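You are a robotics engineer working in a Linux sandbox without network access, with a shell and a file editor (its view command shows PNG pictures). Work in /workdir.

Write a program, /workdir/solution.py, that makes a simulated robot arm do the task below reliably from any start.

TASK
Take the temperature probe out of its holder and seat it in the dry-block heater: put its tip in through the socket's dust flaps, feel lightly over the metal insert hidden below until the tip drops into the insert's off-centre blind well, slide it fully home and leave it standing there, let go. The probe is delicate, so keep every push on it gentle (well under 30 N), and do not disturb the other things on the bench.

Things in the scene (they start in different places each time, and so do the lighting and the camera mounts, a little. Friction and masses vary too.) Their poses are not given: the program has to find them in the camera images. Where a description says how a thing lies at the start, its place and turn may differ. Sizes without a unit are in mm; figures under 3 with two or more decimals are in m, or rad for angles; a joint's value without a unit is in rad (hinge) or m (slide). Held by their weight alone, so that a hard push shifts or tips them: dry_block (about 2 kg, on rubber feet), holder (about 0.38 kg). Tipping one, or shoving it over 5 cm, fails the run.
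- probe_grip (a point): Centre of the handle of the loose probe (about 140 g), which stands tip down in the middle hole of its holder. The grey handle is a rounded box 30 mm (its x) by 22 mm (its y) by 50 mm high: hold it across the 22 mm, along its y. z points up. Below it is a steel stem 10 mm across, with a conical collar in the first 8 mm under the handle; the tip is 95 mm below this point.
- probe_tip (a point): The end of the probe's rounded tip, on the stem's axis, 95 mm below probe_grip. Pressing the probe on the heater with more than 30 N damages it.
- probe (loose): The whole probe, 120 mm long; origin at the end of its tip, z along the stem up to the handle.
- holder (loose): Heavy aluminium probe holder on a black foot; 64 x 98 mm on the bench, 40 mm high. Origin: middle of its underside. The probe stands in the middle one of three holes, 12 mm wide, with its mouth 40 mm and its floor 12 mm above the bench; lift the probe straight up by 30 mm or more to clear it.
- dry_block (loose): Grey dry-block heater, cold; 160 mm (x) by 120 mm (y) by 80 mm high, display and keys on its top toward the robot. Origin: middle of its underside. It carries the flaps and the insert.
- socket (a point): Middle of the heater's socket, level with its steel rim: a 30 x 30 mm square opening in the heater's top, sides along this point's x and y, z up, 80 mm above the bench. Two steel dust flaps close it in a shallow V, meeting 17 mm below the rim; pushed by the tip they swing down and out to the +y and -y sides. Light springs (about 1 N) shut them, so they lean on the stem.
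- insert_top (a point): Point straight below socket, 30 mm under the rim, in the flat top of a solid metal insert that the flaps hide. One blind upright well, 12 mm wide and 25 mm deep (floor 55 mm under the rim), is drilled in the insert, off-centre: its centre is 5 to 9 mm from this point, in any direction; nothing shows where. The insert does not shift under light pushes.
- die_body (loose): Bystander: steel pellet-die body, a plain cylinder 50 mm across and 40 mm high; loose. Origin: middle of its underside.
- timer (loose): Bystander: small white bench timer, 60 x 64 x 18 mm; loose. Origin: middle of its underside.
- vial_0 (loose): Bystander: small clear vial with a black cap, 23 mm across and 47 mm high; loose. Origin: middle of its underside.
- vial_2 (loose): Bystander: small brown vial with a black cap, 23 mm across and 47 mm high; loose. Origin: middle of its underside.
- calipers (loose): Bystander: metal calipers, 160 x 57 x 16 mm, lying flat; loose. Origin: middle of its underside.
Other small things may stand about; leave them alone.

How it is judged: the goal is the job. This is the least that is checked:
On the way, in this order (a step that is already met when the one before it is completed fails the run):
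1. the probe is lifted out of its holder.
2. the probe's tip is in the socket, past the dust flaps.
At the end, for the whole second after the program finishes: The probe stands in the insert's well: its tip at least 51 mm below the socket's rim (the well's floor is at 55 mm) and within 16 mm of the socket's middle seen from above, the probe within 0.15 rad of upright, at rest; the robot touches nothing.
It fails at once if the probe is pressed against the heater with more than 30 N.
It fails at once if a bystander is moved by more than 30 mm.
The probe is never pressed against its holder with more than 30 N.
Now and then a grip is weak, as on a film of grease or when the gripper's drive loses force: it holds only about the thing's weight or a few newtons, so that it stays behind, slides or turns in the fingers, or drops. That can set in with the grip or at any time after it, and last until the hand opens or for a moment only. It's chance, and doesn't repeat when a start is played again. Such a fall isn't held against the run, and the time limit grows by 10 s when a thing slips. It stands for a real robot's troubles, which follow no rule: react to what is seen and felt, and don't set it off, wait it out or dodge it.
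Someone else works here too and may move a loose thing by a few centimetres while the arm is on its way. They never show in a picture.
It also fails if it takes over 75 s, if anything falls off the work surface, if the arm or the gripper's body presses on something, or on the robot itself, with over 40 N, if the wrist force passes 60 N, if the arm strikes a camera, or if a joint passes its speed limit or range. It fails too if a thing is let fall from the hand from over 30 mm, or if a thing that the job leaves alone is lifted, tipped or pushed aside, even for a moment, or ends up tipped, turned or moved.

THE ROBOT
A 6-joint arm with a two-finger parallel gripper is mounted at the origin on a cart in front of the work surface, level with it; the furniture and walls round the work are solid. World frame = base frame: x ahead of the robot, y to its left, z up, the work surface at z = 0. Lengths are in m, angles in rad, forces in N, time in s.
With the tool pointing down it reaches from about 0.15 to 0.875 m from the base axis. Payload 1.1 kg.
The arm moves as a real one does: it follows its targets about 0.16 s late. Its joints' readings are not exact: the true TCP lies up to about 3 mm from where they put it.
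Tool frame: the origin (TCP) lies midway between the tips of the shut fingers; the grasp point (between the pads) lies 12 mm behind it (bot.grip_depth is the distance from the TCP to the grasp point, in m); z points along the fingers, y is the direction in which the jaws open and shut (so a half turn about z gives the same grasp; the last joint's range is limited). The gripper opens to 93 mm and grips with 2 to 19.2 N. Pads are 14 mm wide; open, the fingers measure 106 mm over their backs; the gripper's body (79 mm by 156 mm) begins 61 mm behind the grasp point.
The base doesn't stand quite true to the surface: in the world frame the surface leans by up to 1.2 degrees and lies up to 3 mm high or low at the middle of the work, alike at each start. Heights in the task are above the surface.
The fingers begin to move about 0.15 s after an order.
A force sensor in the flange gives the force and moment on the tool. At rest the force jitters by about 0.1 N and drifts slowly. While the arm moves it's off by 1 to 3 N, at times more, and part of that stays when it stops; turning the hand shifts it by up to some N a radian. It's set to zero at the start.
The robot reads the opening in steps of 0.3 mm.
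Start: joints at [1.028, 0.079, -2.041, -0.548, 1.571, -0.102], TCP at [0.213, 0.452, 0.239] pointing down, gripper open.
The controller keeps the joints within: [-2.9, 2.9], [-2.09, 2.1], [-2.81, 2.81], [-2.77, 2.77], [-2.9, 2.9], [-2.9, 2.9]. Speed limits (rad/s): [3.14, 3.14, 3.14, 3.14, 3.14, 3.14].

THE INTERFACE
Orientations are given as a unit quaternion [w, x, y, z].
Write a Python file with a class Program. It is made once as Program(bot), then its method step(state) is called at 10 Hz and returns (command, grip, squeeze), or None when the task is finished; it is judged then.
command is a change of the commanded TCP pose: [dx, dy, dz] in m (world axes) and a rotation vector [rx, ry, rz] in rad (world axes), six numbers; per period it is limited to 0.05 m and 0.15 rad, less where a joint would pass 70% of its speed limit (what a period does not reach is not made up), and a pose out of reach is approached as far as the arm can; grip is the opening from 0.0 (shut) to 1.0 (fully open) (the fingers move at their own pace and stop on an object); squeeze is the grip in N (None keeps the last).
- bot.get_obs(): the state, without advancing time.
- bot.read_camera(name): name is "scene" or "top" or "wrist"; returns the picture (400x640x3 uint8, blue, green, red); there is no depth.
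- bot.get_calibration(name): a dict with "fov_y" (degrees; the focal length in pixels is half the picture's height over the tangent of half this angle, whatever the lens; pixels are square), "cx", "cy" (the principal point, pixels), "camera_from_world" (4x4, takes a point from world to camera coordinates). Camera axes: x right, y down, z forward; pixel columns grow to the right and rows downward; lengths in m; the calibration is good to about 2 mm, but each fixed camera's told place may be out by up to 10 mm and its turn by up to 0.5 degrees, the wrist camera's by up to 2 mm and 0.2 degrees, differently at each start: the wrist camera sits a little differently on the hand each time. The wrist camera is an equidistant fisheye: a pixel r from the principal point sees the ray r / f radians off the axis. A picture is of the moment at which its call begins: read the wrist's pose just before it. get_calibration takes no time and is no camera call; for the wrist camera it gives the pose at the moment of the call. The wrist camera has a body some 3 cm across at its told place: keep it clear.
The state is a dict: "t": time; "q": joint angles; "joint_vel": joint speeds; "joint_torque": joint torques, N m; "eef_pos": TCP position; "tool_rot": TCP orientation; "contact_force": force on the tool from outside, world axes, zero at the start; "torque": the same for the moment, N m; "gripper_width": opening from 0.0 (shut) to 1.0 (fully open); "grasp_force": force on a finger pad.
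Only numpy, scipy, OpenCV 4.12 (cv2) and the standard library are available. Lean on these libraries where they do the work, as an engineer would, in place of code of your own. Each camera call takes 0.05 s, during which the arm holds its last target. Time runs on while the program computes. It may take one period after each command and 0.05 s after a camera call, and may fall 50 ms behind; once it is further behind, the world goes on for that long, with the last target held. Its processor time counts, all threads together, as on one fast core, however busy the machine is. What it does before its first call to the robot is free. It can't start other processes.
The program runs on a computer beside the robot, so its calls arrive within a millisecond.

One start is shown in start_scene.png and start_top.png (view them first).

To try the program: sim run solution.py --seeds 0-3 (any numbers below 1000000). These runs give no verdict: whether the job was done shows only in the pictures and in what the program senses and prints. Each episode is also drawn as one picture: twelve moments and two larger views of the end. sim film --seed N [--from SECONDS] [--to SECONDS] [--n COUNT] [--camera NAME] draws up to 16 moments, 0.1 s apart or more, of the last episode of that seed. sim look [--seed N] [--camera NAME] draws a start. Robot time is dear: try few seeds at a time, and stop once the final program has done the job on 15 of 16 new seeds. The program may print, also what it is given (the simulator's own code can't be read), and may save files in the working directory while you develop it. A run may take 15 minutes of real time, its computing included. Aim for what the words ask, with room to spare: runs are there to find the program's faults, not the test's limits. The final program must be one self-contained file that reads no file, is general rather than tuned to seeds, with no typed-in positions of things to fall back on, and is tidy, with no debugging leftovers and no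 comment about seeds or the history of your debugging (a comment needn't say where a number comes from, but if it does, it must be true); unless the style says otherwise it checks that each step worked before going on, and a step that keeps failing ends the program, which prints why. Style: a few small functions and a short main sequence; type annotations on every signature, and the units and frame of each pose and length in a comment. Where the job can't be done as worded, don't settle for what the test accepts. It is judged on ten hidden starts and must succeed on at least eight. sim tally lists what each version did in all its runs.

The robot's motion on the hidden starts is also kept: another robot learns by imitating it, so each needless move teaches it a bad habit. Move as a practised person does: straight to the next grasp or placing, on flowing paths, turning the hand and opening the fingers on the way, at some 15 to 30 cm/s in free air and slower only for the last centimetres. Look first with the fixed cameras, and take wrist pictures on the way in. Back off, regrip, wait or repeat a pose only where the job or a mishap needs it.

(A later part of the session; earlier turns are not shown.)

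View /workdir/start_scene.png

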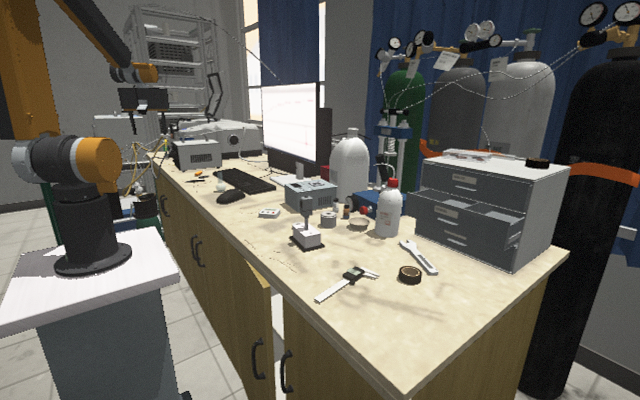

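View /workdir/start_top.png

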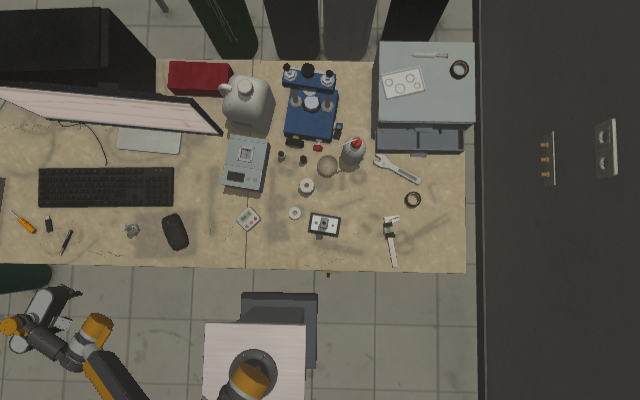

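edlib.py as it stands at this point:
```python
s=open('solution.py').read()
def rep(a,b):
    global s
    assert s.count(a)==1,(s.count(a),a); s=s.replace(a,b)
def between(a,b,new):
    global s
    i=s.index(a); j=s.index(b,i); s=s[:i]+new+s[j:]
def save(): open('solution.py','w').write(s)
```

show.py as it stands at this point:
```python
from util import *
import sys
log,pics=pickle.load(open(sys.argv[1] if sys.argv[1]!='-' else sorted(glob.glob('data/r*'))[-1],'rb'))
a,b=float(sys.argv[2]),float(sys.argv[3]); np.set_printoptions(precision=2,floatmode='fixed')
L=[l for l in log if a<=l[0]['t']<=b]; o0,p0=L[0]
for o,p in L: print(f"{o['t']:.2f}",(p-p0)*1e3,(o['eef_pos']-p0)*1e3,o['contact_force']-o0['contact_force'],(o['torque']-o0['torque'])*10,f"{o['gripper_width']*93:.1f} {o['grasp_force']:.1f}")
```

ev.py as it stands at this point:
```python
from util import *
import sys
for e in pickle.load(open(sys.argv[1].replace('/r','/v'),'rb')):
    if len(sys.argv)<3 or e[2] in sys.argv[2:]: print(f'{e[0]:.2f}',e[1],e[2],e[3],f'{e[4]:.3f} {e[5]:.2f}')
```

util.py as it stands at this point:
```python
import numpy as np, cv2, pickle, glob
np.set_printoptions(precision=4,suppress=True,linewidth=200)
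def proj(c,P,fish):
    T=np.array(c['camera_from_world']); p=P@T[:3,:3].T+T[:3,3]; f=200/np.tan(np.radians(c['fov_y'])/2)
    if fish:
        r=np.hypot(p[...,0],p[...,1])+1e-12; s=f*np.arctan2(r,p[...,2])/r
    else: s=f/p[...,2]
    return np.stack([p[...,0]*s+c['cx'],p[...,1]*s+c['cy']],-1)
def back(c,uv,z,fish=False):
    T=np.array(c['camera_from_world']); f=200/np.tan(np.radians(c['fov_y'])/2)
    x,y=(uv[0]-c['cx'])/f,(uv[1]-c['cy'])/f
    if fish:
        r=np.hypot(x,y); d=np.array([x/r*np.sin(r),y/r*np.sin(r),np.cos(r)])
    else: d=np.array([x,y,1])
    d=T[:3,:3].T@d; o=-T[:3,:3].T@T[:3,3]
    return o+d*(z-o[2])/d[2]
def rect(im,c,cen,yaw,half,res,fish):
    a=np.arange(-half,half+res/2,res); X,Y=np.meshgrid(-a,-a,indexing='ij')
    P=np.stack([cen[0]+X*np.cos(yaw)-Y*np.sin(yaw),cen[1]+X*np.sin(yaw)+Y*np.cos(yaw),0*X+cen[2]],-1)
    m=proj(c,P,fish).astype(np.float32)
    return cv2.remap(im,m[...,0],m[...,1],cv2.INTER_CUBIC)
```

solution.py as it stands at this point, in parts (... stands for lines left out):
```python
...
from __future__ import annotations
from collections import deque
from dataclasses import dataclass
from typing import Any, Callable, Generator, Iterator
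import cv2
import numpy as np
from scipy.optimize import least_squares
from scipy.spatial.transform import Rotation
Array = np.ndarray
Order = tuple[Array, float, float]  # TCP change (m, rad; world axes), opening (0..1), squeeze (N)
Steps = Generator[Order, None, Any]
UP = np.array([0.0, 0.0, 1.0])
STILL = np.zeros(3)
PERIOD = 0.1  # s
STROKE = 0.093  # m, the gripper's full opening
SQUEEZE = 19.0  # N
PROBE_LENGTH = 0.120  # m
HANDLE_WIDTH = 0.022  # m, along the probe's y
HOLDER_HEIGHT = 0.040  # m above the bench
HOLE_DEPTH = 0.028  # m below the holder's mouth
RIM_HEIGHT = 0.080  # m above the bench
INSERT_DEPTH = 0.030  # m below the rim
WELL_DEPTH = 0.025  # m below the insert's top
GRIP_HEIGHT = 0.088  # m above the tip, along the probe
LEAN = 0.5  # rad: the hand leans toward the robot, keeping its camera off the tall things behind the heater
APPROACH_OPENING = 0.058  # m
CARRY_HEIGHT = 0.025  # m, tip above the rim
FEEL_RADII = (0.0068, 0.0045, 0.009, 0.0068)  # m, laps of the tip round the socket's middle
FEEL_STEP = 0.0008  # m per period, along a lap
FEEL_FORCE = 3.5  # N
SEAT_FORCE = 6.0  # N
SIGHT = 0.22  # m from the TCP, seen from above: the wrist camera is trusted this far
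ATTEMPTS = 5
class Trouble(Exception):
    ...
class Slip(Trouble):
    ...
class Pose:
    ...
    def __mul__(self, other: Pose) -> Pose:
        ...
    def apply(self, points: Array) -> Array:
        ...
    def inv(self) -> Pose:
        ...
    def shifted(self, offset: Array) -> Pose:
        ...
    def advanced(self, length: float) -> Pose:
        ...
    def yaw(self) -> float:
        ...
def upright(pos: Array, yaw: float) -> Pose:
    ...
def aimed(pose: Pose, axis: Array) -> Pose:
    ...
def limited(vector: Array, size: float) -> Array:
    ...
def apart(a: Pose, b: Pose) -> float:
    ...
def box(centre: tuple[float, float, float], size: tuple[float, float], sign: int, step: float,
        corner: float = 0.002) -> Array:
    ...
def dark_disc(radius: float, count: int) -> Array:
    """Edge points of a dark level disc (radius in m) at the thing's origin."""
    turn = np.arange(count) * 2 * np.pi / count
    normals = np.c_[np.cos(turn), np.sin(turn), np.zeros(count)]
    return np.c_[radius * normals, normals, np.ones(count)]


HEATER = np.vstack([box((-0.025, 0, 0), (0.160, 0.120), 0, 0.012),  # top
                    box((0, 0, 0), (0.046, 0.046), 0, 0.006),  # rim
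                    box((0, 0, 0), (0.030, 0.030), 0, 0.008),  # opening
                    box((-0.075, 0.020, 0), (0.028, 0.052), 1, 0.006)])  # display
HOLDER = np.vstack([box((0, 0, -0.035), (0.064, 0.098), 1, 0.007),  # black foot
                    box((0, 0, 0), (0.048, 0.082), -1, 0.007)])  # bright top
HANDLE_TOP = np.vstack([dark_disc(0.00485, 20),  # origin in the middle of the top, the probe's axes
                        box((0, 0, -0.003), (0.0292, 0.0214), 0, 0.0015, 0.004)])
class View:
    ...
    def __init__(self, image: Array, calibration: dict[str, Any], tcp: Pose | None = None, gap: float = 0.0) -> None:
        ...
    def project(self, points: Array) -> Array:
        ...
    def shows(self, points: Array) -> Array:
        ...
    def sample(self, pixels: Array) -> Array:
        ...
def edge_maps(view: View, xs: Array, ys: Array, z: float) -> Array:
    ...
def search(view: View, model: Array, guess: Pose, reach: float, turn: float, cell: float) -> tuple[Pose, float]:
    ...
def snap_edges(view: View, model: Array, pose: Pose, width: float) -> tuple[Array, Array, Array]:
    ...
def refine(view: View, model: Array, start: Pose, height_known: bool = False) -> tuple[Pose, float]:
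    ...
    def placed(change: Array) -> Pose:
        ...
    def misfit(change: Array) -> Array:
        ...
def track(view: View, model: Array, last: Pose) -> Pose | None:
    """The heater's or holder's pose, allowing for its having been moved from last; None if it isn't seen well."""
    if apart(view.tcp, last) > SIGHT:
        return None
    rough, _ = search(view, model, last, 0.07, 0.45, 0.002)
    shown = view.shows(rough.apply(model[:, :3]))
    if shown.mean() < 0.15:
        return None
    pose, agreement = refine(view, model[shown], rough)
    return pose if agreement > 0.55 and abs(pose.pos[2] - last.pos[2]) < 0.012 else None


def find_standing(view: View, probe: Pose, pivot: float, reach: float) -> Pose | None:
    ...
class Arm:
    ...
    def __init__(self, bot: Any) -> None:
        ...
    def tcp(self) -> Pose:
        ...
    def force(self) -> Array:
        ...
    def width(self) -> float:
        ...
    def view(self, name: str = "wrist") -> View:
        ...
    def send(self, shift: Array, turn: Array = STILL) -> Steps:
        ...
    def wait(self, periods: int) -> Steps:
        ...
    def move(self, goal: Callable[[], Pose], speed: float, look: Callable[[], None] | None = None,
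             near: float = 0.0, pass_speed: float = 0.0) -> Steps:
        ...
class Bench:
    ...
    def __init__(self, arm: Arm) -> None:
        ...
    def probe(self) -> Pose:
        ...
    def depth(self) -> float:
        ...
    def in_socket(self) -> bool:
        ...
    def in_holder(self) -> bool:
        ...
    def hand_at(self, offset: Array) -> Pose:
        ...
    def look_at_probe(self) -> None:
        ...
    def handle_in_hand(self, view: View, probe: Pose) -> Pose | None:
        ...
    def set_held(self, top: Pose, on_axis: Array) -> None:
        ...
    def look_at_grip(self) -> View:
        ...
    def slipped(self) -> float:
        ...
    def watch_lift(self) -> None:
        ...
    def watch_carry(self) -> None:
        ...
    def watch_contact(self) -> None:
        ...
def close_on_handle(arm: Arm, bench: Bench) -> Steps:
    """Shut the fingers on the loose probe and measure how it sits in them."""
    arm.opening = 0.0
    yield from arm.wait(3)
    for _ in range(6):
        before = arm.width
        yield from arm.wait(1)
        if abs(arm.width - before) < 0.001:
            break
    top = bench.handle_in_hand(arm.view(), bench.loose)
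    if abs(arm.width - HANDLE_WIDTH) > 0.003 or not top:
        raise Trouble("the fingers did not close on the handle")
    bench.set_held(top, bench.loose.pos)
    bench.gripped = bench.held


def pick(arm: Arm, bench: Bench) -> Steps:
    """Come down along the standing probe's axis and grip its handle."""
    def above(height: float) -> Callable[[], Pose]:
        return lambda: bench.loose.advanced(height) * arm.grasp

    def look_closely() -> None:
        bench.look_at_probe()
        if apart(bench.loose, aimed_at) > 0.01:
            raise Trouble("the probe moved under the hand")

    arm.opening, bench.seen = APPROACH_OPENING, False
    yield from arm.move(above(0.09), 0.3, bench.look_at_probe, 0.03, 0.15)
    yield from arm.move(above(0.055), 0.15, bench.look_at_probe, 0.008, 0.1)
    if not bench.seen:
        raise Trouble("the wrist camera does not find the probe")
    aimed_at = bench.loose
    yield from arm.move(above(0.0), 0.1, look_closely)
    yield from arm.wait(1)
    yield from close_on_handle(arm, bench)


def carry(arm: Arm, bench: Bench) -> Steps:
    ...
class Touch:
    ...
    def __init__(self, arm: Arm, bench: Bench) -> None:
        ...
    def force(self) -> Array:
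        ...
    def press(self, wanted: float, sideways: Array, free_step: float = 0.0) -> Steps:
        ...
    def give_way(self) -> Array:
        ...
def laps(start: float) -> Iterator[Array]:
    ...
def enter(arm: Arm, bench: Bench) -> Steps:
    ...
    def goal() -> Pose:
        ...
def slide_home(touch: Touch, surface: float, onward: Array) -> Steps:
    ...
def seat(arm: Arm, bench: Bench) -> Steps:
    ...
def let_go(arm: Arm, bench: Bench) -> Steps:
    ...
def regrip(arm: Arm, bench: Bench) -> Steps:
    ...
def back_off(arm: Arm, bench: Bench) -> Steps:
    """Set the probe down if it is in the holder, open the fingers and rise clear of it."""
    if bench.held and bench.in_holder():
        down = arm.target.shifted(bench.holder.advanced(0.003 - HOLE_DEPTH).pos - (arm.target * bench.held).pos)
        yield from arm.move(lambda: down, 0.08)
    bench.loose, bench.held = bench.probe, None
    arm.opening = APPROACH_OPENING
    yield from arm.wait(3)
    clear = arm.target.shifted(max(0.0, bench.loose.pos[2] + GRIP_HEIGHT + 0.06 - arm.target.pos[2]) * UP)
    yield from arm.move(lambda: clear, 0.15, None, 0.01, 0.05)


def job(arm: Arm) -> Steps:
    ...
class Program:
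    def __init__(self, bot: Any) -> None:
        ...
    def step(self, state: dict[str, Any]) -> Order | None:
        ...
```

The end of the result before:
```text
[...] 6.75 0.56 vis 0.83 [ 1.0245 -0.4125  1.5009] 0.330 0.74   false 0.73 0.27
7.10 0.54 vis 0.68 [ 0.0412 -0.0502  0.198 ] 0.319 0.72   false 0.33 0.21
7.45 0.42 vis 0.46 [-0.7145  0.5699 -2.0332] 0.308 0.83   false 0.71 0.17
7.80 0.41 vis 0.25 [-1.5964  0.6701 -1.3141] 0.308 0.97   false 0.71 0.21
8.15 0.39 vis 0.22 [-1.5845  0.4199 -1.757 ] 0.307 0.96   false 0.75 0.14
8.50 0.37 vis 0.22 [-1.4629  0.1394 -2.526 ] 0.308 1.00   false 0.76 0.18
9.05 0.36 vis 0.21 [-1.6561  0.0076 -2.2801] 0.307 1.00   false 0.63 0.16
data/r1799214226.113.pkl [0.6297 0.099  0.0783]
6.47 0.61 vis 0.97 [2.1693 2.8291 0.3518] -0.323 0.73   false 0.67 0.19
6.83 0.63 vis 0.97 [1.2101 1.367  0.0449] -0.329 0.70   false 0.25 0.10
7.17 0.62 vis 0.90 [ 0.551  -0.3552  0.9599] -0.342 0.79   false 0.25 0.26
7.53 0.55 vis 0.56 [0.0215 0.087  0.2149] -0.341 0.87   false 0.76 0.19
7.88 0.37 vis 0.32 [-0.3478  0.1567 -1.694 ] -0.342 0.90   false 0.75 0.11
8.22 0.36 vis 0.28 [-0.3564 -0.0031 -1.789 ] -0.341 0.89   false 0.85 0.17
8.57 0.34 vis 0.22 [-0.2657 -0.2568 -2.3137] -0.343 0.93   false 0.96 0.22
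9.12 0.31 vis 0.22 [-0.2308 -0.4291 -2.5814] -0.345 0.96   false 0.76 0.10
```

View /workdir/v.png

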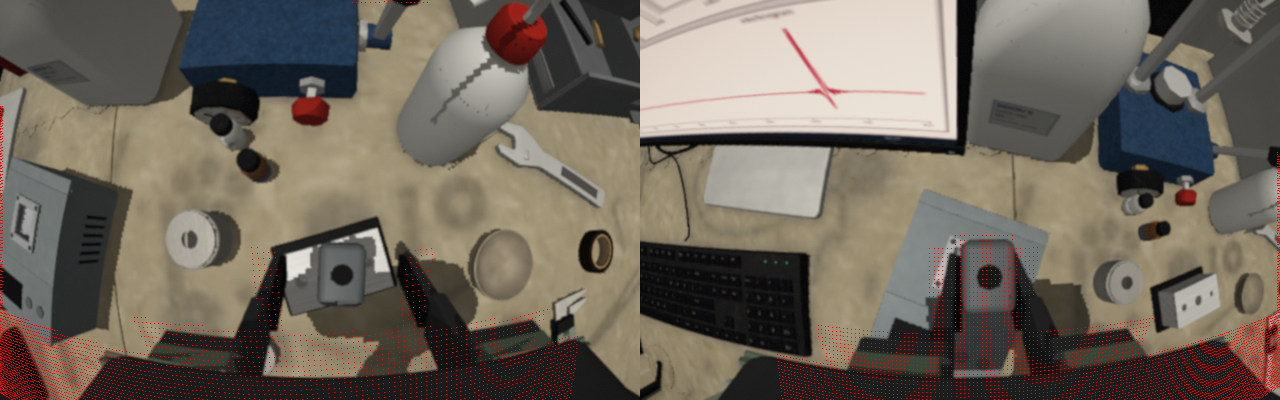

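```bash
cd /workdir; python3 - <<'E'
from edlib import *
rep("box((-0.025, 0, 0), (0.160","box((-0.025, 0, -0.002), (0.160")
rep("box((-0.075, 0.020, 0)","box((-0.075, 0.020, -0.002)")
rep("last.pos[2]) < 0.012","last.pos[2]) < 0.015")
save()
E
cat solution.py rec.py > dev.py; sim run dev.py --seeds 2; sim run dev.py --seeds 19-23
```

```text
seed 2: ran (15.8 s, 0.2 s of it while the program computed)
  peaks (forces smoothed over 0.04 s; joint_speed as a share of its limit): {'wrist_N': 5.51, 'joint_speed': 0.26}; upsets: ['dry_block was moved 19 mm at 7.7 s']
  printed:
    data/r1799214481.126.pkl
      pick 0.0-5.2 None tip [ 113.2 -375.2  -71.8] slip 0.0
      carry 5.2-8.3 None tip [-14.7   2.8  25.8] slip 0.0
      slide_home 11.6-13.5 True tip [  7.4  -1.8 -54.1] slip 0.0
      seat 9.3-13.5 None tip [  7.4  -1.8 -54.1] slip 0.0
    The probe is seated.
    heater [0.5735 0.0954 0.077 ] holder [ 0.5861 -0.2834  0.0343]
seed 2 drawn, picture: /workdir/pics/film_9_2.png
1 run
seed 19: ran (20.7 s, 0.2 s of it while the program computed)
  peaks (forces smoothed over 0.04 s; joint_speed as a share of its limit): {'wrist_N': 7.76, 'joint_speed': 0.26}
  printed:
    data/r1799214533.972.pkl
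      pick 0.0-5.0 None tip [ -49.3 -359.7  -71.1] slip 0.0
      carry 5.0-7.5 None tip [  0.4 -13.   26.7] slip 0.0
      slide_home 10.7-12.1 False tip [  1.9   6.3 -29.7] slip 2.6
      slide_home 16.0-18.4 True tip [  4.7  -3.5 -54.6] slip 2.6
      seat 8.6-18.4 None tip [  4.7  -3.5 -54.6] slip 2.6
    The probe is seated.
    heater [0.6863 0.0966 0.0769] holder [ 0.5584 -0.2311  0.0316]
seed 20: ran (18.81 s, 0.31 s of it while the program computed)
  peaks (forces smoothed over 0.04 s; joint_speed as a share of its limit): {'wrist_N': 6.41, 'joint_speed': 0.3}; upsets: ['dry_block was moved 26 mm at 1.6 s']
  printed:
    data/r1799214533.973.pkl
      pick 0.0-5.0 None tip [  82.  -364.5  -70.5] slip 0.0
      carry 5.0-7.6 None tip [  3.8 -15.9  25.1] slip 0.0
      slide_home 14.3-16.5 True tip [  1.5  -5.4 -53.2] slip 0.0
      seat 8.8-16.5 None tip [  1.5  -5.4 -53.2] slip 0.0
    The probe is seated.
    heater [0.4602 0.0701 0.0785] holder [ 0.551  -0.2929  0.0328]
seed 21: ran (18.35 s, 0.2 s of it while the program computed)
  peaks (forces smoothed over 0.04 s; joint_speed as a share of its limit): {'wrist_N': 5.52, 'joint_speed': 0.31}
  printed:
    data/r1799214534.066.pkl
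      pick 0.0-5.0 None tip [-172.  -450.1  -71.9] slip 0.0
      carry 5.0-8.1 None tip [ -2.9 -16.2  26.3] slip 0.0
      slide_home 13.6-16.1 True tip [ -6.    1.2 -56.2] slip 0.0
      seat 9.2-16.1 None tip [ -6.    1.2 -56.2] slip 0.0
    The probe is seated.
    heater [0.6693 0.1177 0.0799] holder [ 0.4051 -0.2679  0.0358]
seed 22: ran (14.66 s, 0.26 s of it while the program computed)
  peaks (forces smoothed over 0.04 s; joint_speed as a share of its limit): {'wrist_N': 3.98, 'joint_speed': 0.27}
  printed:
    data/r1799214533.990.pkl
      pick 0.0-4.7 None tip [-113.4 -295.   -74. ] slip 0.0
      carry 4.7-7.0 None tip [ -6.9 -17.8  26.1] slip 0.0
      slide_home 10.5-12.4 True tip [  7.8  -1.6 -56.1] slip 0.0
      seat 8.1-12.4 None tip [  7.8  -1.6 -56.1] slip 0.0
    The probe is seated.
    heater [0.66   0.1109 0.0776] holder [ 0.5788 -0.1942  0.0328]
seed 23: ran (16.3 s, 0.2 s of it while the program computed)
  peaks (forces smoothed over 0.04 s; joint_speed as a share of its limit): {'wrist_N': 5.55, 'joint_speed': 0.21}; upsets: ['dry_block was moved 27 mm at 1.6 s']
  printed:
    data/r1799214579.346.pkl
      pick 0.0-4.8 None tip [  91.2 -130.   -69.5] slip 0.0
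      carry 4.8-6.5 None tip [ 11.7 -14.3  28. ] slip 0.0
      slide_home 11.6-14.0 True tip [ -5.7  -1.5 -53.3] slip 0.0
      seat 7.5-14.0 None tip [ -5.7  -1.5 -53.3] slip 0.0
    The probe is seated.
    heater [0.5555 0.0311 0.0791] holder [ 0.6092 -0.1194  0.0364]
seed 19 drawn, picture: /workdir/pics/film_14_19.png
seed 20 drawn, picture: /workdir/pics/film_14_20.png
seed 21 drawn, picture: /workdir/pics/film_14_21.png
seed 22 drawn, picture: /workdir/pics/film_14_22.png
seed 23 drawn, picture: /workdir/pics/film_14_23.png
5 run
```

```bash
cd /workdir; python3 show.py data/r1799214533.972.pkl 8.6 13; python3 ev.py data/r1799214533.972.pkl HANDLE_TOP | awk '$1>4 && $1<14'; cat > spd.py <<'E'
from util import *
import sys
from scipy.spatial.transform import Rotation as R
log,pics=pickle.load(open(sys.argv[1],'rb'))
for (a,p),(b,q) in zip(log,log[1:]):
    if float(sys.argv[2])<=b['t']<float(sys.argv[3]):
        dt=b['t']-a['t']; w=(R.from_quat(np.roll(b['tool_rot'],-1))*R.from_quat(np.roll(a['tool_rot'],-1)).inv()).magnitude()/dt
        print(f"{b['t']:.2f}",b['eef_pos'],f"v {np.linalg.norm(b['eef_pos']-a['eef_pos'])/dt:.3f} cmd {np.linalg.norm(q-p)*10:.3f} w {w:.2f} g {b['gripper_width']*93:.0f}",b['q'].round(2))
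E
python3 spd.py data/r1799214534.066.pkl 0 9.5
```

View /workdir/pics/film_14_19.png

```text
8.60 [0.00 0.00 0.00] [-0.73  1.00  7.13] [0.00 0.00 0.00] [0.00 0.00 0.00] 22.2 18.5
8.70 [ 0.00  0.00 -0.51] [-0.16  0.59  3.55] [-0.27 -0.67  0.42] [ 0.00 -0.17  0.11] 22.2 18.5
8.80 [ 0.00  0.00 -1.19] [-0.12  0.32  0.86] [ 0.19 -0.07 -0.29] [ 0.12 -0.01  0.05] 22.2 18.5
8.90 [ 0.00  0.00 -1.75] [0.02 0.23 0.16] [ 0.05 -0.00 -0.08] [ 0.06  0.00 -0.10] 22.2 18.5
9.05 [ 0.00  0.00 -2.37] [ 0.13  0.20 -0.45] [ 0.04  0.18 -0.27] [-0.02  0.04  0.04] 22.2 18.5
9.15 [ 0.00  0.00 -2.94] [ 0.13  0.18 -0.89] [-0.12 -0.27 -0.10] [-0.06 -0.03 -0.01] 22.2 18.5
9.25 [ 0.00  0.00 -3.52] [ 0.13  0.14 -1.51] [-0.28 -0.10 -0.10] [-0.05 -0.05  0.07] 22.2 18.5
9.35 [ 0.00  0.00 -4.09] [ 0.10  0.17 -2.18] [-0.22 -0.12  0.02] [-0.11  0.04  0.05] 22.2 18.5
9.50 [ 0.00  0.00 -4.60] [ 0.15  0.14 -2.84] [ 0.08 -0.02  0.41] [-0.19 -0.08 -0.00] 22.2 18.5
9.60 [ 0.00  0.00 -5.04] [ 0.31  0.15 -2.95] [-0.34  0.10  1.16] [-0.30  0.02 -0.08] 22.2 18.5
9.70 [ 0.09  0.31 -4.88] [ 0.48  0.15 -3.11] [-0.60 -0.19  2.82] [-0.64 -0.11 -0.18] 22.2 18.5
9.80 [ 0.26  1.09 -4.76] [ 0.63  0.12 -3.23] [-0.98 -0.44  3.74] [-0.78 -0.31 -0.29] 22.2 18.4
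9.95 [ 0.33  1.89 -4.67] [ 0.79  0.15 -3.26] [-0.62 -0.53  4.27] [-0.57 -1.05 -0.20] 22.2 18.5
10.05 [ 0.31  2.69 -4.63] [ 0.89  0.17 -3.31] [-0.76 -0.60  4.30] [-0.65 -0.71 -0.24] 22.2 18.5
10.15 [ 0.20  3.48 -4.58] [ 1.03  0.41 -3.30] [-0.33 -0.85  4.40] [-2.24 -2.37 -0.73] 22.2 18.5
10.25 [-0.01  4.25 -4.52] [ 1.08  0.87 -3.30] [-0.52 -2.31  4.52] [-4.86 -3.47 -1.57] 22.2 18.6
10.40 [-0.31  4.99 -4.34] [ 0.99  2.04 -3.26] [-0.01 -3.52  5.33] [-6.98 -4.28 -2.35] 21.9 18.7
10.50 [-0.69  5.70 -4.03] [ 0.89  2.77 -3.25] [ 0.19 -3.89  6.64] [-8.38 -5.00 -2.77] 21.9 18.8
10.60 [-1.15  6.35 -3.83] [ 0.81  3.49 -3.17] [ 0.14 -3.87  6.93] [-9.40 -6.02 -3.10] 21.9 18.8
10.70 [-1.36  6.14 -3.69] [ 0.74  4.01 -3.12] [ 0.38 -4.32  7.53] [-10.05  -6.56  -3.35] 21.9 18.9
10.85 [-1.57  5.99 -3.82] [ 0.53  5.64 -2.96] [ 0.28 -2.48  6.39] [-6.61 -5.94 -2.28] 21.9 18.8
10.95 [-1.88  6.07 -3.68] [ 0.30  6.27 -2.96] [-0.51 -1.21  7.10] [-2.51 -5.15 -0.80] 21.9 18.8
11.05 [-2.05  6.09 -3.60] [ 0.02  6.89 -2.89] [ 0.60 -1.56  7.29] [-2.70 -6.54 -0.80] 21.9 18.8
11.15 [-2.15  6.07 -3.63] [-0.20  6.94 -2.87] [ 1.10 -1.72  6.77] [-2.71 -7.23 -0.75] 21.9 18.8
11.30 [-2.23  6.11 -3.63] [-0.50  6.99 -2.87] [ 1.27 -1.33  6.59] [-2.35 -7.46 -0.60] 21.9 18.8
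11.40 [-2.26  6.18 -3.61] [-0.59  6.99 -2.84] [ 1.58 -1.16  6.55] [-2.24 -7.56 -0.55] 21.9 18.8
11.50 [-2.10  6.03 -3.58] [-0.67  6.98 -2.87] [ 1.34 -1.29  6.61] [-2.31 -7.81 -0.63] 21.9 18.8
11.60 [-1.93  5.88 -3.57] [-0.69  6.98 -2.86] [ 1.38 -1.34  6.52] [-2.27 -7.84 -0.65] 21.9 18.8
11.75 [-1.76  5.72 -3.53] [-0.71  6.98 -2.86] [ 1.36 -1.37  6.69] [-2.37 -7.74 -0.68] 21.9 18.8
11.85 [-1.56  5.58 -3.53] [-0.70  6.98 -2.85] [ 1.59 -1.24  6.49] [-2.35 -7.77 -0.66] 21.9 18.8
11.95 [-1.41  5.37 -3.48] [-0.69  6.98 -2.83] [ 1.21 -1.66  6.68] [-2.36 -7.70 -0.69] 21.9 18.8
12.05 [-1.81  6.50 -3.35] [-0.71  7.02 -2.87] [ 1.44 -1.18  6.57] [-2.38 -7.37 -0.75] 21.9 18.8
12.20 [-2.57  7.43 -3.14] [-0.72  7.03 -2.86] [ 1.15 -1.42  6.93] [-2.52 -7.40 -0.71] 21.9 18.8
12.30 [-3.38  7.93 -2.99] [-0.72  7.12 -2.86] [ 1.13 -1.82  6.84] [-3.12 -7.25 -0.91] 21.9 18.8
12.40 [-4.13  8.21 -2.99] [-1.02  7.75 -2.83] [ 1.08 -1.44  5.93] [-3.07 -6.34 -0.97] 21.9 18.8
12.50 [-4.90  8.41 -2.93] [-2.07  8.44 -2.81] [ 1.55 -1.07  5.57] [-2.12 -7.03 -0.56] 21.9 18.8
12.65 [-5.70  8.52 -2.91] [-3.62  8.87 -2.82] [ 1.45 -0.77  5.12] [-1.28 -6.90 -0.36] 21.9 18.8
12.75 [-6.50  8.53 -2.79] [-4.40  8.91 -2.80] [ 1.11 -0.84  5.41] [-1.06 -6.65 -0.22] 21.9 18.8
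12.85 [-7.29  8.45 -2.73] [-5.26  8.94 -2.81] [ 1.19 -0.40  5.23] [-0.87 -6.37 -0.22] 21.9 18.8
12.95 [-8.07  8.27 -2.70] [-6.14  8.92 -2.79] [ 1.52 -0.39  4.95] [-0.78 -6.03 -0.21] 21.9 18.8
4.10 search HANDLE_TOP [ 0.5672 -0.2335  0.1236] 0.098 0.72
4.10 refine HANDLE_TOP [ 0.5674 -0.2339  0.1232] 0.104 0.73
4.10 refine HANDLE_TOP [ 0.5674 -0.2339  0.1231] 0.103 0.73
4.95 refine HANDLE_TOP [ 0.5672 -0.2334  0.1285] 0.056 0.94
5.30 refine HANDLE_TOP [ 0.567  -0.2333  0.1412] 0.054 0.97
5.65 refine HANDLE_TOP [ 0.5712 -0.235   0.1883] 0.057 0.93
6.00 refine HANDLE_TOP [ 0.5854 -0.2061  0.2206] 0.030 0.91
6.35 refine HANDLE_TOP [ 0.6088 -0.1378  0.2252] -0.002 0.90
6.70 refine HANDLE_TOP [ 0.633  -0.0669  0.225 ] -0.035 0.93
7.05 refine HANDLE_TOP [0.6573 0.0042 0.2255] -0.040 0.83
7.40 refine HANDLE_TOP [0.6784 0.0678 0.2249] -0.051 0.93
7.75 refine HANDLE_TOP [0.6872 0.0951 0.2207] -0.043 0.89
8.10 refine HANDLE_TOP [0.6897 0.0959 0.2032] -0.047 0.86
8.45 refine HANDLE_TOP [0.6916 0.0961 0.1853] -0.054 0.91
8.90 refine HANDLE_TOP [0.6932 0.0946 0.1704] -0.051 0.83
9.35 refine HANDLE_TOP [0.6932 0.0945 0.1679] -0.052 0.86
9.80 refine HANDLE_TOP [0.6938 0.0946 0.1664] -0.059 0.86
10.25 refine HANDLE_TOP [0.6943 0.0955 0.1666] -0.044 0.86
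10.70 refine HANDLE_TOP [0.6943 0.099  0.1669] -0.005 0.94
11.15 refine HANDLE_TOP [0.6933 0.1016 0.1674] -0.018 0.80
11.60 refine HANDLE_TOP [0.6926 0.1016 0.1672] -0.015 0.83
12.05 refine HANDLE_TOP [0.6926 0.1017 0.1672] -0.018 0.84
12.50 refine HANDLE_TOP [0.6913 0.103  0.167 ] -0.010 0.79
12.95 refine HANDLE_TOP [0.6872 0.1036 0.1671] -0.017 0.81
13.40 refine HANDLE_TOP [0.6839 0.1032 0.1674] -0.025 0.86
13.85 refine HANDLE_TOP [0.6816 0.1011 0.1674] -0.023 0.81
0.35 [0.2133 0.4521 0.2382] v 0.000 cmd 0.160 w 0.01 g 93 [ 1.03  0.08 -2.04 -0.55  1.57 -0.1 ]
0.45 [0.2148 0.448  0.238 ] v 0.043 cmd 0.240 w 0.26 g 87 [ 1.02  0.07 -2.05 -0.56  1.56 -0.08]
0.55 [0.218  0.4363 0.2368] v 0.122 cmd 0.300 w 0.58 g 64 [ 1.01  0.05 -2.09 -0.58  1.55 -0.04]
0.65 [0.2235 0.4175 0.2354] v 0.197 cmd 0.300 w 0.80 g 59 [ 0.99  0.01 -2.14 -0.62  1.53  0.01]
0.75 [0.2308 0.3923 0.2336] v 0.263 cmd 0.300 w 0.89 g 58 [ 0.95 -0.04 -2.2  -0.65  1.51  0.06]
0.85 [0.239  0.3644 0.2316] v 0.292 cmd 0.300 w 0.91 g 58 [ 0.91 -0.09 -2.27 -0.69  1.49  0.1 ]
0.95 [0.2473 0.3358 0.2295] v 0.298 cmd 0.300 w 0.90 g 58 [ 0.86 -0.14 -2.33 -0.72  1.47  0.14]
1.05 [0.2556 0.3071 0.2272] v 0.300 cmd 0.300 w 0.88 g 58 [ 0.81 -0.19 -2.39 -0.75  1.45  0.17]
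1.15 [0.2638 0.2783 0.2249] v 0.300 cmd 0.300 w 0.87 g 58 [ 0.75 -0.23 -2.44 -0.78  1.44  0.19]
1.25 [0.2721 0.2496 0.2226] v 0.300 cmd 0.300 w 0.85 g 58 [ 0.68 -0.27 -2.49 -0.81  1.42  0.2 ]
1.35 [0.2804 0.2208 0.2203] v 0.300 cmd 0.300 w 0.84 g 58 [ 0.61 -0.31 -2.54 -0.84  1.41  0.21]
1.45 [0.2887 0.1921 0.218 ] v 0.300 cmd 0.300 w 0.83 g 58 [ 0.54 -0.34 -2.58 -0.88  1.4   0.21]
1.55 [0.2969 0.1634 0.2156] v 0.300 cmd 0.300 w 0.81 g 58 [ 0.45 -0.36 -2.62 -0.92  1.4   0.2 ]
1.65 [0.3052 0.1346 0.2133] v 0.301 cmd 0.300 w 0.79 g 58 [ 0.36 -0.38 -2.65 -0.97  1.4   0.19]
1.75 [0.3135 0.1058 0.2113] v 0.301 cmd 0.300 w 0.78 g 58 [ 0.27 -0.38 -2.68 -1.02  1.4   0.17]
1.85 [0.3219 0.0771 0.2097] v 0.299 cmd 0.300 w 0.76 g 58 [ 0.18 -0.37 -2.7  -1.09  1.41  0.15]
1.95 [0.3302 0.0483 0.2075] v 0.300 cmd 0.300 w 0.73 g 58 [ 0.08 -0.34 -2.72 -1.16  1.42  0.12]
2.05 [0.3384 0.0195 0.2052] v 0.300 cmd 0.300 w 0.71 g 58 [-0.01 -0.3  -2.73 -1.23  1.44  0.1 ]
2.15 [ 0.3464 -0.0093  0.2028] v 0.300 cmd 0.300 w 0.68 g 58 [-0.11 -0.25 -2.73 -1.3   1.45  0.08]
2.25 [ 0.3536 -0.038   0.1995] v 0.297 cmd 0.300 w 0.65 g 58 [-0.2  -0.19 -2.72 -1.38  1.47  0.05]
2.35 [ 0.3617 -0.0667  0.1972] v 0.300 cmd 0.300 w 0.63 g 58 [-0.28 -0.13 -2.71 -1.45  1.49  0.04]
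2.50 [ 0.3716 -0.1041  0.193 ] v 0.259 cmd 0.300 w 0.50 g 58 [-0.38 -0.05 -2.68 -1.52  1.51  0.02]
2.60 [ 0.378  -0.1262  0.1915] v 0.231 cmd 0.300 w 0.33 g 58 [-0.44 -0.01 -2.65 -1.52  1.54 -0.  ]
2.70 [ 0.3857 -0.1534  0.1896] v 0.284 cmd 0.264 w 0.38 g 58 [-0.5   0.03 -2.61 -1.5   1.57 -0.03]
2.85 [ 0.3951 -0.1908  0.186 ] v 0.258 cmd 0.220 w 0.32 g 58 [-0.59  0.08 -2.54 -1.47  1.61 -0.06]
2.95 [ 0.4007 -0.2109  0.1841] v 0.209 cmd 0.176 w 0.22 g 58 [-0.62  0.11 -2.5  -1.44  1.63 -0.08]
3.05 [ 0.4069 -0.2325  0.1823] v 0.226 cmd 0.142 w 0.18 g 58 [-0.66  0.15 -2.45 -1.41  1.65 -0.1 ]
3.20 [ 0.4134 -0.2568  0.1796] v 0.168 cmd 0.139 w 0.07 g 58 [-0.7   0.19 -2.4  -1.39  1.67 -0.13]
3.30 [ 0.4163 -0.2669  0.1752] v 0.114 cmd 0.138 w 0.05 g 58 [-0.72  0.22 -2.38 -1.41  1.67 -0.15]
3.40 [ 0.4181 -0.2747  0.1654] v 0.127 cmd 0.100 w 0.06 g 58 [-0.73  0.26 -2.37 -1.45  1.68 -0.16]
3.55 [ 0.4187 -0.2795  0.1483] v 0.118 cmd 0.100 w 0.01 g 58 [-0.73  0.32 -2.37 -1.51  1.68 -0.16]
3.65 [ 0.4187 -0.2803  0.1407] v 0.076 cmd 0.100 w 0.07 g 58 [-0.73  0.35 -2.38 -1.55  1.68 -0.16]
3.75 [ 0.4179 -0.2802  0.1313] v 0.094 cmd 0.100 w 0.09 g 58 [-0.73  0.38 -2.38 -1.58  1.67 -0.15]
3.90 [ 0.4168 -0.2791  0.1178] v 0.091 cmd 0.100 w 0.08 g 58 [-0.73  0.43 -2.39 -1.63  1.66 -0.14]
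4.00 [ 0.4165 -0.2787  0.1107] v 0.071 cmd 0.100 w 0.09 g 58 [-0.73  0.45 -2.39 -1.67  1.66 -0.13]
4.10 [ 0.4158 -0.278   0.1012] v 0.095 cmd 0.020 w 0.10 g 58 [-0.72  0.49 -2.39 -1.7   1.65 -0.12]
4.25 [ 0.4145 -0.2767  0.0878] v 0.091 cmd 0.023 w 0.06 g 58 [-0.72  0.53 -2.39 -1.75  1.64 -0.11]
4.35 [ 0.4145 -0.2756  0.0846] v 0.034 cmd 0.000 w 0.14 g 58 [-0.72  0.54 -2.39 -1.76  1.65 -0.12]
4.45 [ 0.4144 -0.2755  0.0844] v 0.003 cmd 0.000 w 0.08 g 58 [-0.72  0.54 -2.4  -1.76  1.66 -0.13]
4.55 [ 0.4143 -0.2755  0.0848] v 0.004 cmd 0.000 w 0.03 g 58 [-0.73  0.54 -2.4  -1.76  1.66 -0.13]
4.65 [ 0.4143 -0.2755  0.0851] v 0.003 cmd 0.000 w 0.01 g 52 [-0.73  0.54 -2.4  -1.76  1.66 -0.13]
4.75 [ 0.4142 -0.2756  0.0852] v 0.001 cmd 0.000 w 0.00 g 26 [-0.73  0.54 -2.4  -1.76  1.66 -0.13]
4.85 [ 0.4141 -0.2756  0.0852] v 0.001 cmd 0.000 w 0.00 g 22 [-0.73  0.54 -2.4  -1.76  1.66 -0.13]
4.95 [ 0.4141 -0.2756  0.0852] v 0.000 cmd 0.080 w 0.00 g 22 [-0.73  0.54 -2.4  -1.76  1.66 -0.13]
5.10 [ 0.414  -0.2755  0.0853] v 0.001 cmd 0.160 w 0.01 g 22 [-0.73  0.54 -2.4  -1.75  1.66 -0.13]
5.20 [ 0.4139 -0.2756  0.0891] v 0.038 cmd 0.160 w 0.03 g 22 [-0.73  0.52 -2.4  -1.73  1.66 -0.13]
5.30 [ 0.4141 -0.276   0.1   ] v 0.110 cmd 0.160 w 0.02 g 22 [-0.73  0.48 -2.4  -1.69  1.66 -0.13]
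5.45 [ 0.4158 -0.2778  0.1209] v 0.140 cmd 0.160 w 0.03 g 22 [-0.73  0.41 -2.39 -1.62  1.66 -0.13]
5.55 [ 0.4161 -0.2784  0.132 ] v 0.111 cmd 0.136 w 0.04 g 22 [-0.73  0.37 -2.39 -1.57  1.66 -0.14]
5.65 [ 0.4175 -0.2795  0.1469] v 0.151 cmd 0.155 w 0.03 g 22 [-0.73  0.33 -2.38 -1.52  1.66 -0.14]
5.80 [ 0.4215 -0.2773  0.1654] v 0.127 cmd 0.204 w 0.19 g 22 [-0.72  0.27 -2.37 -1.47  1.67 -0.16]
5.90 [ 0.427  -0.2703  0.1718] v 0.110 cmd 0.250 w 0.27 g 22 [-0.71  0.26 -2.36 -1.45  1.68 -0.17]
6.00 [ 0.4369 -0.257   0.1771] v 0.174 cmd 0.250 w 0.35 g 22 [-0.67  0.25 -2.36 -1.44  1.68 -0.17]
6.15 [ 0.4529 -0.2323  0.18  ] v 0.197 cmd 0.250 w 0.31 g 22 [-0.61  0.25 -2.36 -1.44  1.67 -0.15]
6.25 [ 0.4634 -0.2165  0.1808] v 0.190 cmd 0.250 w 0.26 g 22 [-0.57  0.25 -2.35 -1.45  1.67 -0.14]
6.35 [ 0.4763 -0.1969  0.1811] v 0.234 cmd 0.250 w 0.32 g 22 [-0.53  0.26 -2.34 -1.46  1.66 -0.13]
6.50 [ 0.4936 -0.1696  0.1811] v 0.216 cmd 0.250 w 0.29 g 22 [-0.46  0.28 -2.33 -1.47  1.65 -0.1 ]
6.60 [ 0.5042 -0.1537  0.1814] v 0.191 cmd 0.250 w 0.24 g 22 [-0.42  0.29 -2.32 -1.47  1.64 -0.09]
6.70 [ 0.5171 -0.1341  0.1816] v 0.234 cmd 0.250 w 0.29 g 22 [-0.37  0.3  -2.3  -1.48  1.63 -0.07]
6.85 [ 0.5344 -0.1068  0.1816] v 0.216 cmd 0.250 w 0.27 g 22 [-0.31  0.32 -2.27 -1.48  1.62 -0.05]
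6.95 [ 0.5451 -0.0909  0.1821] v 0.192 cmd 0.250 w 0.22 g 22 [-0.27  0.34 -2.25 -1.48  1.61 -0.04]
7.05 [ 0.5581 -0.0714  0.1826] v 0.235 cmd 0.250 w 0.27 g 22 [-0.23  0.36 -2.22 -1.48  1.6  -0.03]
7.20 [ 0.5754 -0.044   0.1825] v 0.216 cmd 0.250 w 0.24 g 22 [-0.17  0.38 -2.18 -1.47  1.59 -0.01]
7.30 [ 0.586  -0.0281  0.1828] v 0.191 cmd 0.250 w 0.20 g 22 [-0.14  0.4  -2.16 -1.46  1.58  0.  ]
7.40 [ 0.599  -0.0086  0.1831] v 0.235 cmd 0.250 w 0.24 g 22 [-0.1   0.42 -2.12 -1.46  1.58  0.02]
7.55 [0.6162 0.0187 0.1831] v 0.215 cmd 0.250 w 0.21 g 22 [-0.05  0.45 -2.07 -1.44  1.56  0.03]
7.65 [0.6266 0.0347 0.1834] v 0.191 cmd 0.212 w 0.18 g 22 [-0.02  0.47 -2.04 -1.43  1.56  0.04]
7.75 [0.6388 0.0546 0.184 ] v 0.233 cmd 0.167 w 0.22 g 22 [ 0.01  0.5  -2.   -1.41  1.55  0.05]
7.90 [0.6534 0.0799 0.1842] v 0.195 cmd 0.121 w 0.17 g 22 [ 0.05  0.53 -1.94 -1.4   1.54  0.06]
8.00 [0.6606 0.0916 0.1843] v 0.137 cmd 0.070 w 0.08 g 22 [ 0.07  0.54 -1.92 -1.38  1.53  0.07]
8.10 [0.6674 0.1031 0.1842] v 0.133 cmd 0.055 w 0.06 g 22 [ 0.09  0.56 -1.89 -1.37  1.53  0.08]
8.25 [0.6732 0.1137 0.1837] v 0.081 cmd 0.060 w 0.02 g 22 [ 0.11  0.57 -1.87 -1.36  1.52  0.09]
8.35 [0.6747 0.1154 0.1808] v 0.037 cmd 0.060 w 0.01 g 22 [ 0.11  0.58 -1.86 -1.37  1.52  0.1 ]
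8.45 [0.6758 0.1156 0.1754] v 0.055 cmd 0.060 w 0.01 g 22 [ 0.11  0.59 -1.86 -1.38  1.52  0.1 ]
8.60 [0.6766 0.1157 0.1672] v 0.055 cmd 0.060 w 0.01 g 22 [ 0.11  0.61 -1.86 -1.39  1.52  0.1 ]
8.70 [0.6776 0.1158 0.1634] v 0.039 cmd 0.060 w 0.02 g 22 [ 0.11  0.62 -1.86 -1.4   1.52  0.1 ]
8.80 [0.6784 0.1159 0.1579] v 0.056 cmd 0.060 w 0.00 g 22 [ 0.11  0.63 -1.85 -1.41  1.52  0.1 ]
8.95 [0.6791 0.116  0.1496] v 0.055 cmd 0.060 w 0.01 g 22 [ 0.11  0.65 -1.85 -1.43  1.52  0.1 ]
9.05 [0.68   0.1161 0.1457] v 0.040 cmd 0.036 w 0.02 g 22 [ 0.11  0.66 -1.85 -1.44  1.52  0.1 ]
9.15 [0.6808 0.1162 0.1402] v 0.055 cmd 0.004 w 0.00 g 22 [ 0.11  0.67 -1.85 -1.45  1.52  0.1 ]
9.30 [0.6812 0.1162 0.134 ] v 0.042 cmd 0.006 w 0.01 g 22 [ 0.11  0.69 -1.85 -1.46  1.52  0.1 ]
9.40 [0.6814 0.1163 0.1331] v 0.009 cmd 0.005 w 0.01 g 22 [ 0.11  0.69 -1.85 -1.46  1.52  0.1 ]
```

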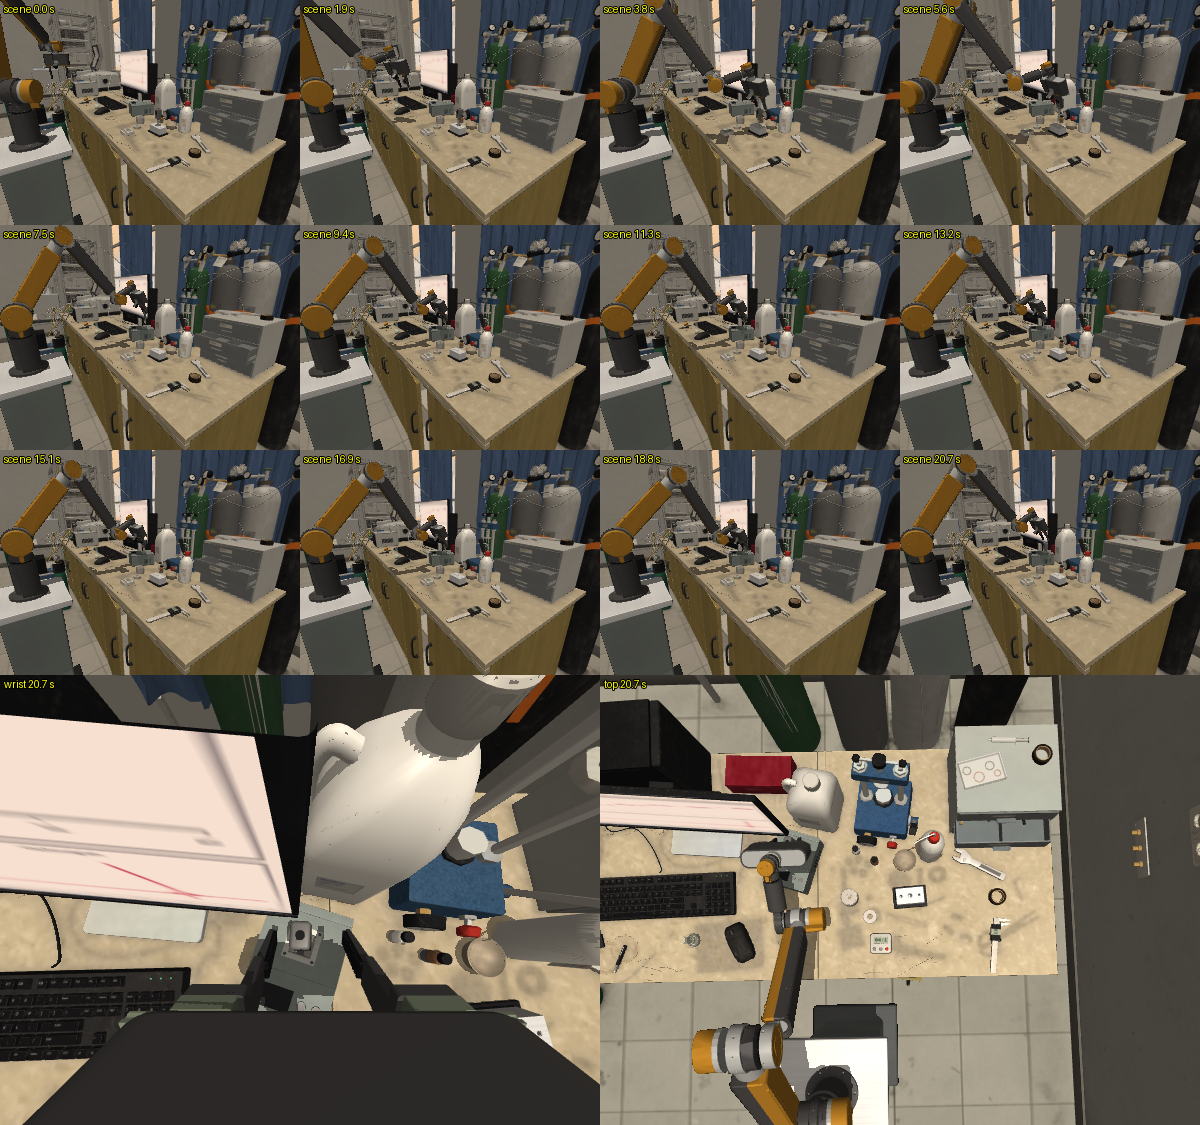

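```bash
cd /workdir; python3 - <<'E'
from edlib import *
rep('''    def look_closely() -> None:
        bench.look_at_probe()
        if apart(bench.loose, aimed_at) > 0.01:
            raise Trouble("the probe moved under the hand")
''','''    def on_the_way() -> Pose:
        """The hovering pose, led outward while it is far off, so that the elbow doesn't fold to its limit."""
        hover = above(0.09)()
        return hover.shifted(np.array([0.6, 0.0, 0.0]) * max(0.0, apart(hover, arm.target) - 0.25))

    def look_closely() -> None:
        bench.look_at_probe()
        if apart(bench.loose, aimed_at) > 0.01 or apart(arm.tcp, arm.target) > 0.02:
            raise Trouble("the hand is no longer over the probe")
''')
rep("arm.move(above(0.09), 0.3","arm.move(on_the_way, 0.3")
rep('''    yield from arm.wait(3)
    clear =''','''    yield from arm.wait(4)
    arm.target = arm.tcp
    clear =''')
save()
E
cat > fault.py <<'E'

_P2 = Program
class Program(_P2):
    """Emulated faults: MODE weak (2 N until the hand opens), loose (pads barely off), drop."""
    def step(s, st):
        r = super().step(st)
        if r is None: return r
        c, g, q = r
        b = _BB[-1] if _BB else None
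        if not hasattr(s, '_on'): s._on = None; s._done = False
        if s._on is None and b and b.held and WHEN(b): s._on = st['t']; print('   fault on', st['t'])
        if s._on is not None and not s._done:
            if g > 0.1: s._done = True
            elif MODE == 'weak': q = 2.0
            elif st['t'] - s._on < SPAN: g = GAP / 93
        return c, g, q
E
mk(){ (cat solution.py rec.py; echo "$2"; cat fault.py) > $1; }
mk f1.py "MODE='weak'; WHEN=lambda b: True"
mk f2.py "MODE='loose'; SPAN=.55; GAP=23; WHEN=lambda b: True"
mk f3.py "MODE='loose'; SPAN=.35; GAP=24; WHEN=lambda b: apart(b.probe,b.holder)>.08"
sim run f1.py --seeds 30-31 | grep -v drawn; sim run f2.py --seeds 32 | grep -v drawn;  sim run f3.py --seeds 33-35
```

```text
seed 30: stopped at 50.73 s: the program stopped with an error, or used up its computing time (50.73 s, 0.23 s of it while the program computed)
  peaks (forces smoothed over 0.04 s; joint_speed as a share of its limit): {'wrist_N': 7.97, 'joint_speed': 0.23}
  printed:
    Traceback (most recent call last):
      File "/workdir/f1.py", line 722, in step
        r = super().step(st)
      File "/workdir/f1.py", line 713, in step
        if r is None or st['t'] > 65: pickle.dump((s._log, s._b.pics), open(s._name, 'wb')); pickle.dump(_EV, open(s._name.replace('/r', '/v'), 'wb'))
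                                      ~~~~~~~~~~~^^^^^^^^^^^^^^^^^^^^^^^^^^^^^^^^^^^^^^^^^^
    OSError: [Errno 27] File too large
    data/r1799214672.962.pkl
      pick 0.0-5.2 None tip [ -82.2 -323.   -71.4] slip 0.0
       fault on 5.1833
      carry 5.2-7.6 None tip [ -3.8 -18.   27.8] slip 0.0
      slide_home 10.4-11.8 False tip [  4.8   4.7 -29.4] slip 0.0
      slide_home 12.3-13.6 False tip [  2.9   7.3 -29. ] slip 3.5
    At 14.5 s: the probe gives way in the fingers.
      regrip 14.5-16.3 None tip [  1.6   6.1 -24.1] slip 0.0
    At 20.9 s: the probe gives way in the fingers.
      regrip 20.9-22.6 None tip [  2.7   5.4 -24.3] slip 0.0
      slide_home 24.4-25.8 False tip [  1.8   7.1 -28.9] slip 2.8
    At 26.3 s: the probe gives way in the fingers.
      regrip 26.3-28.0 None tip [  1.5   7.2 -24.6] slip 0.0
      slide_home 34.5-35.9 False tip [  2.4   2.2 -28.8] slip 3.4
      slide_home 37.5-38.9 False tip [ -3.5   2.3 -29.9] slip 1.9
      slide_home 43.3-44.6 False tip [ -9.4   3.9 -30.1] slip 3.0
      slide_home 45.6-47.0 False tip [ -8.7  -1.9 -29.3] slip 3.0
    At 49.7 s: the probe gives way in the fingers.
    At 50.7 s: the fingers did not close on the handle.
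    Stopping: 5 attempts failed, the last because the fingers did not close on the handle.
seed 31: ran (20.52 s, 0.23 s of it while the program computed)
  peaks (forces smoothed over 0.04 s; joint_speed as a share of its limit): {'wrist_N': 6.3, 'joint_speed': 0.35}; upsets: ['dry_block was moved 18 mm at 7.2 s']
  printed:
    data/r1799214672.963.pkl
      pick 0.0-5.1 None tip [-123.5 -414.1  -74.7] slip 0.0
       fault on 5.075
      carry 5.1-8.0 None tip [ -1.1 -18.4  27.7] slip 0.0
    At 9.7 s: the probe gives way in the fingers.
    At 10.7 s: the fingers did not close on the handle.
      back_off 10.7-11.7 None tip [  2.7  -2.6 -20.7] slip None
    At 11.9 s: the wrist camera does not find the probe.
      back_off 11.9-12.4 None tip [  2.7  -2.6 -20.7] slip None
    At 16.1 s: the fingers did not close on the handle.
      back_off 16.1-17.0 None tip [  5.  -22.6 -33.5] slip None
    At 19.2 s: the fingers did not close on the handle.
    Stopping: 5 attempts failed, the last because the fingers did not close on the handle.
    heater [0.6641 0.1411 0.0809] holder [ 0.5535 -0.285   0.0368]
2 run
seed 32: ran (19.4 s, 0.2 s of it while the program computed)
  peaks (forces smoothed over 0.04 s; joint_speed as a share of its limit): {'wrist_N': 39.22, 'joint_speed': 0.24}
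  printed:
    data/r1799214837.893.pkl
      pick 0.0-5.2 None tip [ -15.3 -374.3  -74.3] slip 0.0
       fault on 5.15
    At 5.5 s: the probe slides in the fingers as it is lifted.
      back_off 5.5-7.2 None tip [   0.1 -381.5  -49.6] slip None
      pick 7.2-9.1 None tip [ -15.3 -373.7  -74.1] slip 0.0
      carry 9.1-11.8 None tip [ -0.6 -11.4  27.2] slip 0.0
      slide_home 15.3-17.1 True tip [  6.6   3.5 -56.5] slip 0.0
      seat 13.1-17.1 None tip [  6.6   3.5 -56.5] slip 0.0
    The probe is seated.
    heater [0.5162 0.0603 0.0779] holder [ 0.449  -0.315   0.0309]
1 run
seed 33: ran (13.17 s, 0.23 s of it while the program computed)
  peaks (forces smoothed over 0.04 s; joint_speed as a share of its limit): {'wrist_N': 2.72, 'joint_speed': 0.41}
  printed:
    data/r1799214911.629.pkl
      pick 0.0-5.7 None tip [ -92.2 -540.5  -70.8] slip 0.0
       fault on 7.025
    At 7.8 s: the probe has left the fingers.
      back_off 7.8-8.9 None tip [ -51.8 -279.9   23.9] slip None
    At 9.6 s: the wrist camera does not find the probe.
      back_off 9.6-10.1 None tip [ -51.8 -279.9   23.9] slip None
    At 10.4 s: the wrist camera does not find the probe.
      back_off 10.4-10.9 None tip [ -51.8 -279.9   23.9] slip None
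    At 11.1 s: the wrist camera does not find the probe.
      back_off 11.1-11.6 None tip [ -51.8 -279.9   23.9] slip None
    At 11.9 s: the wrist camera does not find the probe.
    Stopping: 5 attempts failed, the last because the wrist camera does not find the probe.
    heater [0.661 0.163 0.08 ] holder [ 0.4628 -0.3464  0.0334]
seed 34: ran (11.65 s, 0.15 s of it while the program computed)
  peaks (forces smoothed over 0.04 s; joint_speed as a share of its limit): {'wrist_N': 2.89, 'joint_speed': 0.28}
  printed:
    data/r1799214911.807.pkl
      pick 0.0-5.1 None tip [ -76.  -402.7  -75.8] slip 0.0
       fault on 6.4
    At 7.2 s: the probe has left the fingers.
      back_off 7.2-8.2 None tip [ -21.3 -145.1   26.2] slip None
    At 8.8 s: the wrist camera does not find the probe.
      back_off 8.8-9.4 None tip [ -20.8 -147.7   27.9] slip None
    At 9.4 s: the wrist camera does not find the probe.
      back_off 9.4-9.8 None tip [ -20.7 -147.5   27.6] slip None
    At 9.8 s: the wrist camera does not find the probe.
      back_off 9.8-10.3 None tip [ -20.6 -147.7   27.9] slip None
    At 10.3 s: the wrist camera does not find the probe.
    Stopping: 5 attempts failed, the last because the wrist camera does not find the probe.
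    heater [0.5691 0.1256 0.0803] holder [ 0.5387 -0.2851  0.0365]
seed 35: ran (12.15 s, 0.25 s of it while the program computed)
  peaks (forces smoothed over 0.04 s; joint_speed as a share of its limit): {'wrist_N': 2.05, 'joint_speed': 0.3}; upsets: ['dry_block was moved 22 mm at 2.0 s']
  printed:
    data/r1799214911.631.pkl
      pick 0.0-5.6 None tip [-376.3 -402.3  -73.3] slip 0.0
       fault on 6.9
    At 7.7 s: the probe has left the fingers.
      back_off 7.7-8.7 None tip [-195.8 -219.    25.3] slip None
    At 9.3 s: the wrist camera does not find the probe.
      back_off 9.3-9.9 None tip [-195.8 -219.    25.3] slip None
    At 9.9 s: the wrist camera does not find the probe.
      back_off 9.9-10.3 None tip [-195.8 -219.    25.3] slip None
    At 10.3 s: the wrist camera does not find the probe.
      back_off 10.3-10.8 None tip [-195.8 -219.    25.3] slip None
    At 10.8 s: the wrist camera does not find the probe.
    Stopping: 5 attempts failed, the last because the wrist camera does not find the probe.
    heater [0.649 0.085 0.08 ] holder [ 0.4347 -0.4216  0.0326]
seed 33 drawn, picture: /workdir/pics/film_20_33.png
seed 34 drawn, picture: /workdir/pics/film_20_34.png
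seed 35 drawn, picture: /workdir/pics/film_20_35.png
3 run
```

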